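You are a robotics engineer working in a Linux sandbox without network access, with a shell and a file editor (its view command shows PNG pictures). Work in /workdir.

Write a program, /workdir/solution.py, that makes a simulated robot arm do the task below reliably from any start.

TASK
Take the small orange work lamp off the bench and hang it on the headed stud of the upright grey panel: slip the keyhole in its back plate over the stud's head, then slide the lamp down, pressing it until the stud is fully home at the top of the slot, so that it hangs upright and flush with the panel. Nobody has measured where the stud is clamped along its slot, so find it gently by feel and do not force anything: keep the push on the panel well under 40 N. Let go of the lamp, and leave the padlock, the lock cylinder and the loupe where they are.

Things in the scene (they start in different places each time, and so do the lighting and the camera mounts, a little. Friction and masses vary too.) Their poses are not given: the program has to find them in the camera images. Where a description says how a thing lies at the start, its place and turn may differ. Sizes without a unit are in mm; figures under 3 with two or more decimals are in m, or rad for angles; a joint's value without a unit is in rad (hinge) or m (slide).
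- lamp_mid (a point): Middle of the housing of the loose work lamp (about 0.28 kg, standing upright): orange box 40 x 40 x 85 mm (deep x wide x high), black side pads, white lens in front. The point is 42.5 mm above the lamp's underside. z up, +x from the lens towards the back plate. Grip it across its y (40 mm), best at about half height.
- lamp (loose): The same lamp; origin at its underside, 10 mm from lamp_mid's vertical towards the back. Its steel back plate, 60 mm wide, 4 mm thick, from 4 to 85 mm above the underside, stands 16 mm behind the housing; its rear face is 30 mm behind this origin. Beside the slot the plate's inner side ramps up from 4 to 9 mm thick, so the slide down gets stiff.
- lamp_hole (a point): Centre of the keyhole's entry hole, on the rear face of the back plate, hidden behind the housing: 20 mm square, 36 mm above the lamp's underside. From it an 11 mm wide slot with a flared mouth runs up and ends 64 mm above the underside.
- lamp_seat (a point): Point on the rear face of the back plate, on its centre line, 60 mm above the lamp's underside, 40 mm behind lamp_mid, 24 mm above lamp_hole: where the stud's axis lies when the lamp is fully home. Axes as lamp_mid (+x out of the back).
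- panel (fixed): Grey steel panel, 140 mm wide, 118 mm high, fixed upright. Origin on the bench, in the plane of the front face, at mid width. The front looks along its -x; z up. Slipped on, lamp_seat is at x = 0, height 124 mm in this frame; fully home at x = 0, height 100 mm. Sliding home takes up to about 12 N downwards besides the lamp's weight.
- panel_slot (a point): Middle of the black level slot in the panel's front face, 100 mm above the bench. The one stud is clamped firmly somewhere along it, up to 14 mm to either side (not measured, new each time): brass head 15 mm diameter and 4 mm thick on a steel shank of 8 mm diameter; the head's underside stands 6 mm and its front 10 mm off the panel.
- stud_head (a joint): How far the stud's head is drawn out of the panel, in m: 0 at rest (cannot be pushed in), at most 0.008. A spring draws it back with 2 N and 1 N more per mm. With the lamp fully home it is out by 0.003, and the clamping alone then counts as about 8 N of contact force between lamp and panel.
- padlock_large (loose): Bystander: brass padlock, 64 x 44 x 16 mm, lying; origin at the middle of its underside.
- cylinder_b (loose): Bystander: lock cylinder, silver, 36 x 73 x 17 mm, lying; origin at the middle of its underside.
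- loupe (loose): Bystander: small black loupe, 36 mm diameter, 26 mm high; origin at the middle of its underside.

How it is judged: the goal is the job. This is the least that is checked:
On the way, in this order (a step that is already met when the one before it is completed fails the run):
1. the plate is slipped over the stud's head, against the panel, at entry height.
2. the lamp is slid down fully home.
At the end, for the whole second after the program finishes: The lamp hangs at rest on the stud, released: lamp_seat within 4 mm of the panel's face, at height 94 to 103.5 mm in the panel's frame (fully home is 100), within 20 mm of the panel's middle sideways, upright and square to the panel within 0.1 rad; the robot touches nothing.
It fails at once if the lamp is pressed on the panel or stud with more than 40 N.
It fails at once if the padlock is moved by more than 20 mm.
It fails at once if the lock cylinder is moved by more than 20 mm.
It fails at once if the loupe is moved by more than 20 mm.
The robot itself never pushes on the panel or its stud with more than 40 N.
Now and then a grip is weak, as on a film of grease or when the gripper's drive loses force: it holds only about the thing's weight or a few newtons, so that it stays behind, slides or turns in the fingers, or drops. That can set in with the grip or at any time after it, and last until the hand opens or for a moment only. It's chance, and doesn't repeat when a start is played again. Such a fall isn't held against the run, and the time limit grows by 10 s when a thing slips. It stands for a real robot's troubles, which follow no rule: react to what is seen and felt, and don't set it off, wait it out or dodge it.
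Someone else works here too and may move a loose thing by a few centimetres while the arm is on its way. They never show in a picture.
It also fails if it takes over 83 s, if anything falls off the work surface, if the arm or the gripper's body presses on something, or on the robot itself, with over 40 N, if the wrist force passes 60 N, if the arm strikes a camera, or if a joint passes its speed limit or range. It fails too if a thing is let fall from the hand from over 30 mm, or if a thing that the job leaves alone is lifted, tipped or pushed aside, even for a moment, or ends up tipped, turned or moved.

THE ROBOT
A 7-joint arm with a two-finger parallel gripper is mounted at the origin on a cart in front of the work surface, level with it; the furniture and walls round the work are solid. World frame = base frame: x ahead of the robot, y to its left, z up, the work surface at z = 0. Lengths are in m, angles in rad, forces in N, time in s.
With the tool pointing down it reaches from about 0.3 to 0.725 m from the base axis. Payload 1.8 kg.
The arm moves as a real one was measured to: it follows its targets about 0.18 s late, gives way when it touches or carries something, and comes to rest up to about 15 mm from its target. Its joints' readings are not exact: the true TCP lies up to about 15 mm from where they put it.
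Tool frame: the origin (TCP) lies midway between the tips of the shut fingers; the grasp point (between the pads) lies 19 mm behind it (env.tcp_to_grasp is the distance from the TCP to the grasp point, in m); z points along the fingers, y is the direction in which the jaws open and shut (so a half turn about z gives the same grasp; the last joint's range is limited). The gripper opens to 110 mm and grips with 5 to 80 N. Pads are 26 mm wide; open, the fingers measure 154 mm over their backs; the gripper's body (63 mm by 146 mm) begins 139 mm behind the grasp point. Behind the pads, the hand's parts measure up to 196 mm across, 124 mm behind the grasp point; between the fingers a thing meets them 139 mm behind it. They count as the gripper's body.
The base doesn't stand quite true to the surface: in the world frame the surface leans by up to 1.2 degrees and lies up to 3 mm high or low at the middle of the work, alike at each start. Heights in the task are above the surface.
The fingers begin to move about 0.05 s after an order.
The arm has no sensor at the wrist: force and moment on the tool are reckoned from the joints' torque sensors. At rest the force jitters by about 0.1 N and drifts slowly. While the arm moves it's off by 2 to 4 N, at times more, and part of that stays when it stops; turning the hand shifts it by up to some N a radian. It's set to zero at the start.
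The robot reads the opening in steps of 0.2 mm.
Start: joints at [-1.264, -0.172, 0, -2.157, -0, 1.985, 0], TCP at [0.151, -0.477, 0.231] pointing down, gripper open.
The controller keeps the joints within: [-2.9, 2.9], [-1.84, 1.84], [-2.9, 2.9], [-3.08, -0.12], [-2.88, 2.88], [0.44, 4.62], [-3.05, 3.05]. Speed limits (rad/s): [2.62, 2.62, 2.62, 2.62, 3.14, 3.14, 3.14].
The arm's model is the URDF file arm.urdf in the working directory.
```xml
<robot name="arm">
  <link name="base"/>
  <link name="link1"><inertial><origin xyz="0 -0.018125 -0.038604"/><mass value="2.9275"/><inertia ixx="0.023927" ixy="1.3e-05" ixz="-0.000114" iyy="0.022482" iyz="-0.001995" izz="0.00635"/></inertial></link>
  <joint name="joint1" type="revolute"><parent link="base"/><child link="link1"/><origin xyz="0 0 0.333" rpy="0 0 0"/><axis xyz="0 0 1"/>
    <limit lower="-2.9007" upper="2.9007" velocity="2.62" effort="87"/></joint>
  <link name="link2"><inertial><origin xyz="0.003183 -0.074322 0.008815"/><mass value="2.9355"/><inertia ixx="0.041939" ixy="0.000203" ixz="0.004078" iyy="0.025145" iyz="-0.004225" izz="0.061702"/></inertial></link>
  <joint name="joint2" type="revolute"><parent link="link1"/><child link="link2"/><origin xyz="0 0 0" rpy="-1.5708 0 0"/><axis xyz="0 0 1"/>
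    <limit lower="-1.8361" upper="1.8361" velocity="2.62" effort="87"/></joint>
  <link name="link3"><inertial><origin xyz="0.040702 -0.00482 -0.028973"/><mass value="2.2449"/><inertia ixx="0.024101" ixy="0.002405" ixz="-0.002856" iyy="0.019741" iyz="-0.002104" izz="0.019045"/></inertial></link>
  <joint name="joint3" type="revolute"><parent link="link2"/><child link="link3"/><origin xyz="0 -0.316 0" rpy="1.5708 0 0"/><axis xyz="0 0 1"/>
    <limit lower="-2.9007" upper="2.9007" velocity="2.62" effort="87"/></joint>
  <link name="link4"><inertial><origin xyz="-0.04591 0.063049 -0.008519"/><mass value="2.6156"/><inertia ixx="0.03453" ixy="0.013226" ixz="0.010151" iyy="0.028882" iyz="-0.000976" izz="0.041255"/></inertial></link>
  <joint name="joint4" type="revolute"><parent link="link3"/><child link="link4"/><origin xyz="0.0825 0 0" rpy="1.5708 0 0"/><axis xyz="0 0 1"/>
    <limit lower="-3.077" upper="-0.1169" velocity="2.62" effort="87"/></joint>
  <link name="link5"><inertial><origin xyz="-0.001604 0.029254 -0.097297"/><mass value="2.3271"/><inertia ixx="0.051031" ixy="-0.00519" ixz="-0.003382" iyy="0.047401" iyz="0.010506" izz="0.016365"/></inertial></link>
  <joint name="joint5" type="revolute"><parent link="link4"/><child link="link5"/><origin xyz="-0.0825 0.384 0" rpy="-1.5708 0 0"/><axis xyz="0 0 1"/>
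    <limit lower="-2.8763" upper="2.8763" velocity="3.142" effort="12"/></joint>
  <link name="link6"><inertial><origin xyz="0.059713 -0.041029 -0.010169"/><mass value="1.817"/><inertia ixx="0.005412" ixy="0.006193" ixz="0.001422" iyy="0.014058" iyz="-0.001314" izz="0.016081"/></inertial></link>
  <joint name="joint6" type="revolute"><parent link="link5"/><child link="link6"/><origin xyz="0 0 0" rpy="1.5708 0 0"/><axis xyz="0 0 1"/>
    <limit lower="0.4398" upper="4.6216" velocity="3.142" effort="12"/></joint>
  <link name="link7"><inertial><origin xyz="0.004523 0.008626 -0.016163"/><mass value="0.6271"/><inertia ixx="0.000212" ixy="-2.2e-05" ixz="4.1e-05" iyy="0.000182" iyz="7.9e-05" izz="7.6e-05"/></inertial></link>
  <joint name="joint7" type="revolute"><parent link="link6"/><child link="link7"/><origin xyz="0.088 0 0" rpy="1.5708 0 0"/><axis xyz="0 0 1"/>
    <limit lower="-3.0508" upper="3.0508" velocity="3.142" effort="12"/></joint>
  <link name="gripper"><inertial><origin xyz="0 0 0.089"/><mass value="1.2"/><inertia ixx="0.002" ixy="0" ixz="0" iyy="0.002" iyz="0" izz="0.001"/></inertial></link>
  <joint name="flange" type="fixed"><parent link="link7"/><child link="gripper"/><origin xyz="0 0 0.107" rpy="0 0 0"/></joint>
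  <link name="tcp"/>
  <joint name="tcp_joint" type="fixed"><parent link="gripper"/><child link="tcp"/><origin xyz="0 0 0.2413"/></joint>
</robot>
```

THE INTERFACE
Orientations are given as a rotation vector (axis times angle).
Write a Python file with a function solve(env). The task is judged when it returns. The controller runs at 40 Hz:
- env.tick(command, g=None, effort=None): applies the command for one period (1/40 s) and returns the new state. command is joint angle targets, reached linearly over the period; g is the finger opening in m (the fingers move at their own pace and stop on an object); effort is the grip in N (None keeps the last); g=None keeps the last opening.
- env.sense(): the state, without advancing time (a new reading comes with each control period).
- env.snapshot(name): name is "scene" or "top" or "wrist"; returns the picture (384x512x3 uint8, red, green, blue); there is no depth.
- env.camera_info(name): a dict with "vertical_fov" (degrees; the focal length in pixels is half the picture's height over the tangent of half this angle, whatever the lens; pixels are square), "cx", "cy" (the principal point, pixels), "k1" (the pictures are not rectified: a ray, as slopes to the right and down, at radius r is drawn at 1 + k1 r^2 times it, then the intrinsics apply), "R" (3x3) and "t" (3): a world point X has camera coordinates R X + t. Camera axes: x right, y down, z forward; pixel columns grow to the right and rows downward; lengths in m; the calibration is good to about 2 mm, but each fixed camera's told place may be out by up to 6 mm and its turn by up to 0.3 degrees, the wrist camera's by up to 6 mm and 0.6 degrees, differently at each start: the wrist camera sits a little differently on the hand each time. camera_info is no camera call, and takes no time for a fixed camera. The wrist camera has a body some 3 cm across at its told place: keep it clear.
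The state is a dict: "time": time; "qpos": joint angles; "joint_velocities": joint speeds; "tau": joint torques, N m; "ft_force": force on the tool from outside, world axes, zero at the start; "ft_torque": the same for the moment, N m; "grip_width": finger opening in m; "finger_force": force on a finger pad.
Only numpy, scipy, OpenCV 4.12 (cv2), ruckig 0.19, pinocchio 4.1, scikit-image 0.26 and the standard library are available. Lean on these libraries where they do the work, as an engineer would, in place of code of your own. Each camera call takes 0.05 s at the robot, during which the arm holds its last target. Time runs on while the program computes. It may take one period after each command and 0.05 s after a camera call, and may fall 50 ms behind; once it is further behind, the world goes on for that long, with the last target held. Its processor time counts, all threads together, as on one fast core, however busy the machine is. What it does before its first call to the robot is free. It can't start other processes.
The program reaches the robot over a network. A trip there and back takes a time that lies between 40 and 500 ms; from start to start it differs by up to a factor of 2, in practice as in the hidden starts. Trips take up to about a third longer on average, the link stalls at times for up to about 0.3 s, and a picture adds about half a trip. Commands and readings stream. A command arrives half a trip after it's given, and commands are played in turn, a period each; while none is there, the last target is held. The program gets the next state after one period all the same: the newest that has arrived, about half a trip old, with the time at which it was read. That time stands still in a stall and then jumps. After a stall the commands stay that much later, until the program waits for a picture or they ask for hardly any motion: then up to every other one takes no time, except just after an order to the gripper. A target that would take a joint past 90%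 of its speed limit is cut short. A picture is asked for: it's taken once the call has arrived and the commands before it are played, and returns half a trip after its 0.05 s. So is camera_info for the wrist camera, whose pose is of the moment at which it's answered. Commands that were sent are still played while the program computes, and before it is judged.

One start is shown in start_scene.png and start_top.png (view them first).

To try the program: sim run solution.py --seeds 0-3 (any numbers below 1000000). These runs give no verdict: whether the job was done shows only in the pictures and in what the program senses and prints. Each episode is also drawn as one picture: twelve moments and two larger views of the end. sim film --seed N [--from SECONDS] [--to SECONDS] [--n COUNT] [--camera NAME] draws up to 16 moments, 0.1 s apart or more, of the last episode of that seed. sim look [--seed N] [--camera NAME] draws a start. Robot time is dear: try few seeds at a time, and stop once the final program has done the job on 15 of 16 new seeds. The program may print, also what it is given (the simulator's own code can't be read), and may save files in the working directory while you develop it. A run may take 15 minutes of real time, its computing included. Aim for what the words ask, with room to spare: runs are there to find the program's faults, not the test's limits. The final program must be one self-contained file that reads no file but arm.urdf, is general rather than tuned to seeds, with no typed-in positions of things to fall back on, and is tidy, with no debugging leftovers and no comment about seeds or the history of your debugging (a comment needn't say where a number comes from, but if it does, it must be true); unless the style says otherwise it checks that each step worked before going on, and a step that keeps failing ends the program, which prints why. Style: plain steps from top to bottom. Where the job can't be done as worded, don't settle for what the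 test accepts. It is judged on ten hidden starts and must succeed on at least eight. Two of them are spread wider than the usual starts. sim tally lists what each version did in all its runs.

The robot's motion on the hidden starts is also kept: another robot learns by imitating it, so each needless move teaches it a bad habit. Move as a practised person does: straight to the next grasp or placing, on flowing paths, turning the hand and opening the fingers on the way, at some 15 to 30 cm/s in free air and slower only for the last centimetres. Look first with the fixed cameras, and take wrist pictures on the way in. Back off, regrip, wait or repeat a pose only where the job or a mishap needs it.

```bash
cd /workdir; ls -la; sim --help; nproc; python3 --version
```

View /workdir/start_scene.png

View /workdir/start_top.png

```text
total 628
drwxr-xr-x  3 agent agent   4096 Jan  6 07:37 .
drwxr-xr-x 23 root  root    4096 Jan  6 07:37 ..
-rw-r--r--  1 agent agent   3548 Jan  1  1970 arm.urdf
drwxr-xr-x  2 agent agent   4096 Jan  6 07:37 pics
-rw-r--r--  1 agent agent 284929 Jan  1  1970 start_scene.png
-rw-r--r--  1 agent agent 339442 Jan  1  1970 start_top.png
usage: sim [-h] {run,look,film,tally} ...

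positional arguments:
  {run,look,film,tally}

options:
  -h, --help            show this help message and exit
4
Python 3.13.15
```

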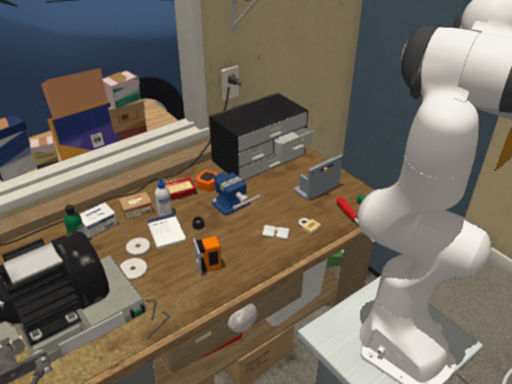

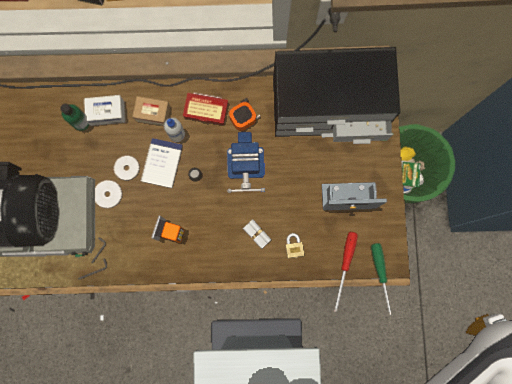

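```bash
cd /workdir; for c in run look film tally; do sim $c --help; done; ls pics; for s in 0 1 2 3; do sim look --seed $s; done; sim look --seed 0 --camera wrist; ls pics
```

```text
usage: sim run [-h] [--seeds SEEDS] [--film] program

positional arguments:
  program

options:
  -h, --help     show this help message and exit
  --seeds SEEDS
  --film
usage: sim look [-h] [--seed SEED] [--camera CAMERA]

options:
  -h, --help       show this help message and exit
  --seed SEED
  --camera CAMERA
usage: sim film [-h] [--seed SEED] [--from START] [--to STOP] [--n N]
                [--camera CAMERA]

options:
  -h, --help       show this help message and exit
  --seed SEED
  --from START
  --to STOP
  --n N
  --camera CAMERA
usage: sim tally [-h] [program]

positional arguments:
  program

options:
  -h, --help  show this help message and exit
picture: /workdir/pics/look_1.png
picture: /workdir/pics/look_2.png
picture: /workdir/pics/look_3.png
picture: /workdir/pics/look_4.png
picture: /workdir/pics/look_5.png
look_1.png
look_2.png
look_3.png
look_4.png
look_5.png
```

```bash
cd /workdir; python3 -c "
import cv2
for i in range(1,6): print(cv2.imread(f'pics/look_{i}.png').shape)"; cat arm.urdf | head -5
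```

View /workdir/pics/look_2.png

View /workdir/pics/look_5.png

```text
(384, 512, 3)
(384, 512, 3)
(384, 512, 3)
(384, 512, 3)
(384, 512, 3)
<robot name="arm">
  <link name="base"/>
  <link name="link1"><inertial><origin xyz="0 -0.018125 -0.038604"/><mass value="2.9275"/><inertia ixx="0.023927" ixy="1.3e-05" ixz="-0.000114" iyy="0.022482" iyz="-0.001995" izz="0.00635"/></inertial></link>
  <joint name="joint1" type="revolute"><parent link="base"/><child link="link1"/><origin xyz="0 0 0.333" rpy="0 0 0"/><axis xyz="0 0 1"/>
    <limit lower="-2.9007" upper="2.9007" velocity="2.62" effort="87"/></joint>
```

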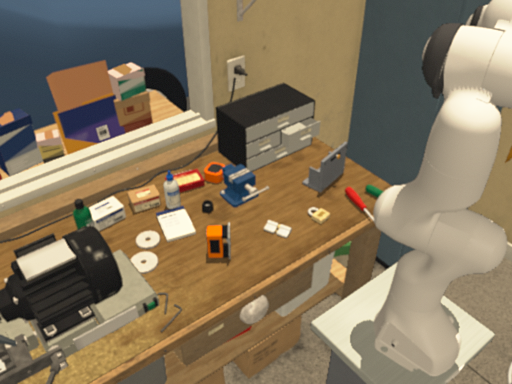

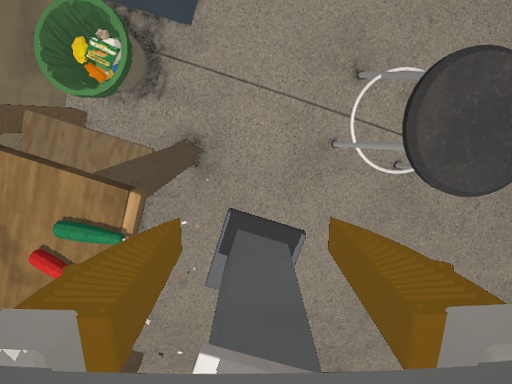

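```bash
cd /workdir; mkdir -p d; cat > grab.py <<'E'
import numpy as np, pickle, time, os
def solve(env):
    out={}
    s=env.sense(); print(s, env.tcp_to_grasp, [a for a in dir(env) if a[0]!='_'])
    for n in ('top','scene','wrist'):
        out[n]=(env.snapshot(n),env.camera_info(n)); print(n,env.sense()['time'],out[n][1])
    out['s']=env.sense()
    k=len(os.listdir('/workdir/d'))
    pickle.dump(out,open('/workdir/d/g_%d_%d.pkl'%(time.time()*1000%1e9,os.getpid()),'wb'))
E
time sim run grab.py --seeds 0-7; ls d pics
```

```text
seed 0: ran (1.83 s)
  peaks (forces smoothed over 0.04 s; joint_speed as a share of its limit): {'wrist_N': 0.14, 'joint_speed': 0.0}
  printed:
    {'time': 0.0, 'qpos': array([-1.26400769e+00, -1.73099235e-01,  1.44729876e-05, -2.15595466e+00,
           -8.98252443e-08,  1.98499673e+00,  1.42601075e-05]), 'joint_velocities': array([-0.00276402, -0.00125351, -0.002523  ,  0.00011795,  0.00125443,
            0.00458664,  0.00014639]), 'tau': array([  0.42236498, -26.76466368,   0.30866543,  24.81804319,
             0.76135407,   2.55223429,   0.13243605]), 'ft_force': array([0., 0., 0.]), 'ft_torque': array([-0.00248049, -0.00160448, -0.00373106]), 'finger_force': 0.0, 'grip_width': 0.11052600000000001} 0.0189 ['IKError', 'camera_info', 'sense', 'snapshot', 'tcp_to_grasp', 'tick']
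    top 0.1167 {'vertical_fov': 39.80011028027779, 'cx': 245.4079775387382, 'cy': 196.51919601210503, 'k1': 0.05535511480420879, 'R': array([[ 0.00272833, -0.99994342,  0.01028149],
           [-0.9931786 , -0.00390812, -0.11653755],
           [ 0.11657114, -0.0098934 , -0.99313307]]), 't': array([0.02735949, 0.53037455, 1.34069191])}
    scene 0.2583 {'vertical_fov': 42.272454768263714, 'cx': 256.2241365526114, 'cy': 193.11290964417807, 'k1': -0.07366837142269304, 'R': array([[-0.64189793, -0.76676182, -0.00658492],
           [-0.48731111,  0.41455488, -0.76855197],
           [ 0.59202611, -0.49012301, -0.63975348]]), 't': array([0.31333599, 0.30267545, 1.16574811])}
    wrist 0.5083 {'vertical_fov': 63.39527786088652, 'cx': 249.67132144117508, 'cy': 197.30734375186324, 'k1': -0.05622802413962785, 'R': array([[-9.53416842e-01, -3.01654703e-01, -8.74562445e-04],
           [-2.93922946e-01,  9.28319616e-01,  2.27666404e-01],
           [-6.78647681e-02,  2.17318038e-01, -9.73738796e-01]]), 't': array([0.00283029, 0.45796875, 0.57211817])}
seed 1: ran (1.8 s)
  peaks (forces smoothed over 0.04 s; joint_speed as a share of its limit): {'wrist_N': 0.14, 'joint_speed': 0.0}
  printed:
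    {'time': 0.0, 'qpos': array([-1.26399854e+00, -1.73090850e-01,  1.71309121e-06, -2.15596377e+00,
            2.49481746e-06,  1.98502093e+00, -3.82469712e-06]), 'joint_velocities': array([-0.00236932, -0.00025111,  0.00262663,  0.00245297,  0.00159325,
            0.00253784,  0.00091968]), 'tau': array([  0.42310341, -26.75916908,   0.31130688,  24.8245839 ,
             0.76624859,   2.5543446 ,   0.13235002]), 'ft_force': array([0., 0., 0.]), 'ft_torque': array([ 0.00368184, -0.00842389,  0.00249229]), 'finger_force': 0.0, 'grip_width': 0.11052600000000001} 0.0189 ['IKError', 'camera_info', 'sense', 'snapshot', 'tcp_to_grasp', 'tick']
    top 0.1083 {'vertical_fov': 39.80011028027779, 'cx': 245.4079775387382, 'cy': 196.51919601210503, 'k1': 0.05535511480420879, 'R': array([[-0.0190912 , -0.99973086,  0.01318115],
           [-0.99556733,  0.01779404, -0.09235297],
           [ 0.09209356, -0.01488585, -0.99563908]]), 't': array([0.02072072, 0.49614453, 1.34895725])}
    scene 0.2583 {'vertical_fov': 42.272454768263714, 'cx': 256.2241365526114, 'cy': 193.11290964417807, 'k1': -0.07366837142269304, 'R': array([[-0.610342  , -0.79207381,  0.01008533],
           [-0.50982404,  0.38304299, -0.77029704],
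           [ 0.60626899, -0.47528638, -0.63760549]]), 't': array([0.34958229, 0.32129561, 1.15870992])}
    wrist 0.4667 {'vertical_fov': 63.39527786088652, 'cx': 249.67132144117508, 'cy': 197.30734375186324, 'k1': -0.05622802413962785, 'R': array([[-9.53416876e-01, -3.01654596e-01, -8.74427357e-04],
           [-2.93922821e-01,  9.28319686e-01,  2.27666280e-01],
           [-6.78648317e-02,  2.17317888e-01, -9.73738826e-01]]), 't': array([0.00283517, 0.45796943, 0.57211792])}
seed 2: ran (1.72 s)
  peaks (forces smoothed over 0.04 s; joint_speed as a share of its limit): {'wrist_N': 0.14, 'joint_speed': 0.0}
  printed:
    {'time': 0.0, 'qpos': array([-1.26398622e+00, -1.73090537e-01,  7.59772811e-06, -2.15595551e+00,
           -7.45970141e-06,  1.98502827e+00,  2.27294758e-06]), 'joint_velocities': array([ 1.61768545e-03,  8.25813733e-04,  1.32992696e-03, -1.84980740e-03,
            1.26004753e-03,  1.16061424e-03,  8.53318009e-05]), 'tau': array([  0.42226586, -26.7642125 ,   0.30309476,  24.81798325,
             0.76285937,   2.5526072 ,   0.12649277]), 'ft_force': array([0., 0., 0.]), 'ft_torque': array([ 0.00092726,  0.00483757, -0.00263472]), 'finger_force': 0.0, 'grip_width': 0.11052600000000001} 0.0189 ['IKError', 'camera_info', 'sense', 'snapshot', 'tcp_to_grasp', 'tick']
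    top 0.1 {'vertical_fov': 39.80011028027779, 'cx': 245.4079775387382, 'cy': 196.51919601210503, 'k1': 0.05535511480420879, 'R': array([[-0.02927146, -0.99956912,  0.00218302],
           [-0.9931771 ,  0.0288375 , -0.11299399],
           [ 0.11288234, -0.00547562, -0.99359327]]), 't': array([0.03202246, 0.51383549, 1.36851789])}
    scene 0.225 {'vertical_fov': 42.272454768263714, 'cx': 256.2241365526114, 'cy': 193.11290964417807, 'k1': -0.07366837142269304, 'R': array([[-0.6163061 , -0.78735502,  0.01545508],
           [-0.5120186 ,  0.38571978, -0.76750062],
           [ 0.59833414, -0.4809286 , -0.64086187]]), 't': array([0.31148187, 0.31739733, 1.17083922])}
    wrist 0.3917 {'vertical_fov': 63.39527786088652, 'cx': 249.67132144117508, 'cy': 197.30734375186324, 'k1': -0.05622802413962785, 'R': array([[-9.53416925e-01, -3.01654443e-01, -8.74571471e-04],
           [-2.93922700e-01,  9.28319715e-01,  2.27666320e-01],
           [-6.78646750e-02,  2.17317979e-01, -9.73738816e-01]]), 't': array([0.00284196, 0.45796788, 0.57211667])}
seed 3: ran (1.7 s)
  peaks (forces smoothed over 0.04 s; joint_speed as a share of its limit): {'wrist_N': 0.14, 'joint_speed': 0.0}
  printed:
    {'time': 0.0, 'qpos': array([-1.26399510e+00, -1.73092183e-01, -1.54081365e-06, -2.15595655e+00,
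            1.48091756e-05,  1.98501611e+00,  5.15806913e-06]), 'joint_velocities': array([ 2.08772106e-04,  1.35852095e-03, -8.20275628e-04, -1.22136286e-03,
           -4.76320102e-05, -1.15326146e-03, -2.66656692e-04]), 'tau': array([  0.42784431, -26.76186611,   0.30596344,  24.81296529,
             0.76271652,   2.5557964 ,   0.13349677]), 'ft_force': array([0., 0., 0.]), 'ft_torque': array([-0.00245043, -0.00340654, -0.00520919]), 'finger_force': 0.0, 'grip_width': 0.11052600000000001} 0.0189 ['IKError', 'camera_info', 'sense', 'snapshot', 'tcp_to_grasp', 'tick']
    top 0.0917 {'vertical_fov': 39.80011028027779, 'cx': 245.4079775387382, 'cy': 196.51919601210503, 'k1': 0.05535511480420879, 'R': array([[-0.01243983, -0.99991273,  0.00444757],
           [-0.99495677,  0.01193519, -0.09959207],
           [ 0.09953029, -0.00566404, -0.99501841]]), 't': array([0.02255811, 0.51046758, 1.36852903])}
    scene 0.2167 {'vertical_fov': 42.272454768263714, 'cx': 256.2241365526114, 'cy': 193.11290964417807, 'k1': -0.07366837142269304, 'R': array([[-0.59883177, -0.80015941,  0.03384421],
           [-0.52686719,  0.36177147, -0.76911141],
           [ 0.60316786, -0.47839976, -0.63821799]]), 't': array([0.32311168, 0.3342073 , 1.17054202])}
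    wrist 0.3833 {'vertical_fov': 63.39527786088652, 'cx': 249.67132144117508, 'cy': 197.30734375186324, 'k1': -0.05622802413962785, 'R': array([[-9.53416801e-01, -3.01654835e-01, -8.74459388e-04],
           [-2.93923054e-01,  9.28319591e-01,  2.27666367e-01],
           [-6.78648825e-02,  2.17317963e-01, -9.73738805e-01]]), 't': array([0.00283362, 0.45796967, 0.57211822])}
seed 4: ran (1.72 s)
  peaks (forces smoothed over 0.04 s; joint_speed as a share of its limit): {'wrist_N': 0.14, 'joint_speed': 0.0}
  printed:
    {'time': 0.0, 'qpos': array([-1.26399638e+00, -1.73090465e-01,  5.01404400e-06, -2.15594922e+00,
            4.40341494e-06,  1.98501548e+00, -1.46970277e-05]), 'joint_velocities': array([-8.45277287e-04, -1.33426334e-03, -1.52676665e-03,  7.54522855e-04,
            9.87570089e-04, -5.16422023e-05, -2.73654980e-04]), 'tau': array([  0.42423769, -26.76865931,   0.30395553,  24.8189909 ,
             0.76021696,   2.55984073,   0.12516171]), 'ft_force': array([0., 0., 0.]), 'ft_torque': array([ 0.00967563, -0.00694944,  0.01039052]), 'finger_force': 0.0, 'grip_width': 0.11052600000000001} 0.0189 ['IKError', 'camera_info', 'sense', 'snapshot', 'tcp_to_grasp', 'tick']
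    top 0.1 {'vertical_fov': 39.80011028027779, 'cx': 245.4079775387382, 'cy': 196.51919601210503, 'k1': 0.05535511480420879, 'R': array([[-0.03261697, -0.9993786 ,  0.01336248],
           [-0.99242246,  0.03079949, -0.11894978],
           [ 0.11846431, -0.01714101, -0.99281035]]), 't': array([0.02375866, 0.53327383, 1.33166342])}
    scene 0.2167 {'vertical_fov': 42.272454768263714, 'cx': 256.2241365526114, 'cy': 193.11290964417807, 'k1': -0.07366837142269304, 'R': array([[-0.61909453, -0.7850264 ,  0.02134272],
           [-0.51637749,  0.3864536 , -0.7642041 ],
           [ 0.59167242, -0.48413548, -0.64462127]]), 't': array([0.33058719, 0.32348685, 1.18565725])}
    wrist 0.3917 {'vertical_fov': 63.39527786088652, 'cx': 249.67132144117508, 'cy': 197.30734375186324, 'k1': -0.05622802413962785, 'R': array([[-9.53416925e-01, -3.01654443e-01, -8.74571471e-04],
           [-2.93922700e-01,  9.28319715e-01,  2.27666320e-01],
           [-6.78646750e-02,  2.17317979e-01, -9.73738816e-01]]), 't': array([0.00283519, 0.45796953, 0.57211802])}
seed 5: ran (1.81 s)
  peaks (forces smoothed over 0.04 s; joint_speed as a share of its limit): {'wrist_N': 0.14, 'joint_speed': 0.0}
  printed:
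    {'time': 0.0, 'qpos': array([-1.26399441e+00, -1.73100166e-01,  2.63495663e-06, -2.15597050e+00,
            6.14152247e-06,  1.98500399e+00, -1.74682301e-05]), 'joint_velocities': array([-1.38877021e-03, -2.52825326e-03,  5.33168505e-04,  7.58734179e-05,
            1.14211429e-03, -2.91520106e-03, -1.83858033e-03]), 'tau': array([  0.42652948, -26.76999385,   0.30899142,  24.81043616,
             0.75922545,   2.55124262,   0.13467832]), 'ft_force': array([0., 0., 0.]), 'ft_torque': array([-0.0008177 ,  0.00218873,  0.00350856]), 'finger_force': 0.0, 'grip_width': 0.11052600000000001} 0.0189 ['IKError', 'camera_info', 'sense', 'snapshot', 'tcp_to_grasp', 'tick']
    top 0.1167 {'vertical_fov': 39.80011028027779, 'cx': 245.4079775387382, 'cy': 196.51919601210503, 'k1': 0.05535511480420879, 'R': array([[-0.01967635, -0.99975646,  0.00999277],
           [-0.99206301,  0.01828147, -0.12440569],
           [ 0.12419271, -0.01236131, -0.99218112]]), 't': array([0.02325837, 0.51988201, 1.36176642])}
    scene 0.2583 {'vertical_fov': 42.272454768263714, 'cx': 256.2241365526114, 'cy': 193.11290964417807, 'k1': -0.07366837142269304, 'R': array([[-0.61513524, -0.78840004,  0.00583247],
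           [-0.49124108,  0.37747502, -0.78498077],
           [ 0.61667726, -0.48573448, -0.61949268]]), 't': array([0.35121233, 0.33657533, 1.16104671])}
    wrist 0.4833 {'vertical_fov': 63.39527786088652, 'cx': 249.67132144117508, 'cy': 197.30734375186324, 'k1': -0.05622802413962785, 'R': array([[-9.53416837e-01, -3.01654719e-01, -8.74612903e-04],
           [-2.93922968e-01,  9.28319595e-01,  2.27666463e-01],
           [-6.78647427e-02,  2.17318108e-01, -9.73738782e-01]]), 't': array([0.00283872, 0.45796767, 0.57211686])}
seed 6: ran (1.72 s)
  peaks (forces smoothed over 0.04 s; joint_speed as a share of its limit): {'wrist_N': 0.14, 'joint_speed': 0.0}
  printed:
    {'time': 0.0, 'qpos': array([-1.26400851e+00, -1.73101669e-01,  2.30447931e-06, -2.15596048e+00,
           -1.05003877e-05,  1.98502669e+00, -1.63757510e-06]), 'joint_velocities': array([ 1.13055970e-04, -1.54556348e-03, -1.14894681e-03,  9.54171395e-04,
            5.01730612e-04, -2.16547727e-04, -1.80424654e-05]), 'tau': array([  0.42889738, -26.7594538 ,   0.30889992,  24.81902887,
             0.75679752,   2.55542366,   0.1285138 ]), 'ft_force': array([0., 0., 0.]), 'ft_torque': array([0.00425673, 0.00154907, 0.0019743 ]), 'finger_force': 0.0, 'grip_width': 0.11052600000000001} 0.0189 ['IKError', 'camera_info', 'sense', 'snapshot', 'tcp_to_grasp', 'tick']
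    top 0.1 {'vertical_fov': 39.80011028027779, 'cx': 245.4079775387382, 'cy': 196.51919601210503, 'k1': 0.05535511480420879, 'R': array([[ 0.02379095, -0.99969789,  0.00617489],
           [-0.99368432, -0.02432446, -0.10954355],
           [ 0.10966065, -0.00352975, -0.99396282]]), 't': array([-0.00532766,  0.50810146,  1.36908215])}
    scene 0.225 {'vertical_fov': 42.272454768263714, 'cx': 256.2241365526114, 'cy': 193.11290964417807, 'k1': -0.07366837142269304, 'R': array([[-0.63253145, -0.77452989, -0.00272351],
           [-0.49106431,  0.40374934, -0.77190823],
           [ 0.59896561, -0.48691881, -0.63572814]]), 't': array([0.35133018, 0.32883153, 1.18062883])}
    wrist 0.4 {'vertical_fov': 63.39527786088652, 'cx': 249.67132144117508, 'cy': 197.30734375186324, 'k1': -0.05622802413962785, 'R': array([[-9.53416862e-01, -3.01654642e-01, -8.74633334e-04],
           [-2.93922903e-01,  9.28319636e-01,  2.27666380e-01],
           [-6.78646810e-02,  2.17318040e-01, -9.73738802e-01]]), 't': array([0.00283453, 0.45796981, 0.57211826])}
seed 7: ran (1.89 s)
  peaks (forces smoothed over 0.04 s; joint_speed as a share of its limit): {'wrist_N': 0.14, 'joint_speed': 0.0}
  printed:
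    {'time': 0.0, 'qpos': array([-1.26400516e+00, -1.73090153e-01,  3.54982094e-07, -2.15597402e+00,
            4.47717271e-06,  1.98500695e+00, -2.11851225e-06]), 'joint_velocities': array([ 5.73032677e-05,  1.01272679e-04,  1.92739489e-03, -1.42894509e-03,
            9.47000571e-04,  1.54499836e-03, -1.28441994e-03]), 'tau': array([  0.43363936, -26.76802249,   0.29976155,  24.82411354,
             0.75981297,   2.54632703,   0.1328399 ]), 'ft_force': array([0., 0., 0.]), 'ft_torque': array([-0.00519608,  0.00347974,  0.00942684]), 'finger_force': 0.0, 'grip_width': 0.11052600000000001} 0.0189 ['IKError', 'camera_info', 'sense', 'snapshot', 'tcp_to_grasp', 'tick']
    top 0.125 {'vertical_fov': 39.80011028027779, 'cx': 245.4079775387382, 'cy': 196.51919601210503, 'k1': 0.05535511480420879, 'R': array([[-0.01529218, -0.99930042,  0.03412934],
           [-0.99495075,  0.01182171, -0.09966573],
           [ 0.09919254, -0.03548112, -0.99443548]]), 't': array([-7.62028211e-04,  5.07088064e-01,  1.34215378e+00])}
    scene 0.3083 {'vertical_fov': 42.272454768263714, 'cx': 256.2241365526114, 'cy': 193.11290964417807, 'k1': -0.07366837142269304, 'R': array([[-0.61848823, -0.78578156,  0.00443259],
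           [-0.48676427,  0.3786914 , -0.78718065],
           [ 0.61687346, -0.48901959, -0.61670656]]), 't': array([0.32017071, 0.33412863, 1.16095437])}
    wrist 0.55 {'vertical_fov': 63.39527786088652, 'cx': 249.67132144117508, 'cy': 197.30734375186324, 'k1': -0.05622802413962785, 'R': array([[-9.53416885e-01, -3.01654569e-01, -8.74520573e-04],
           [-2.93922807e-01,  9.28319662e-01,  2.27666396e-01],
           [-6.78647740e-02,  2.17318027e-01, -9.73738798e-01]]), 't': array([0.00283825, 0.45797188, 0.57211879])}
8 run
d:
g_221078372_1008.pkl
g_221078727_1005.pkl
g_221078787_1011.pkl
g_221078902_1006.pkl
g_221082868_1038.pkl
g_221083248_1041.pkl
g_221083297_1044.pkl
g_221083536_1047.pkl

pics:
look_1.png
look_2.png
look_3.png
look_4.png
look_5.png

real	0m8.363s
user	0m0.023s
sys	0m0.004s
```

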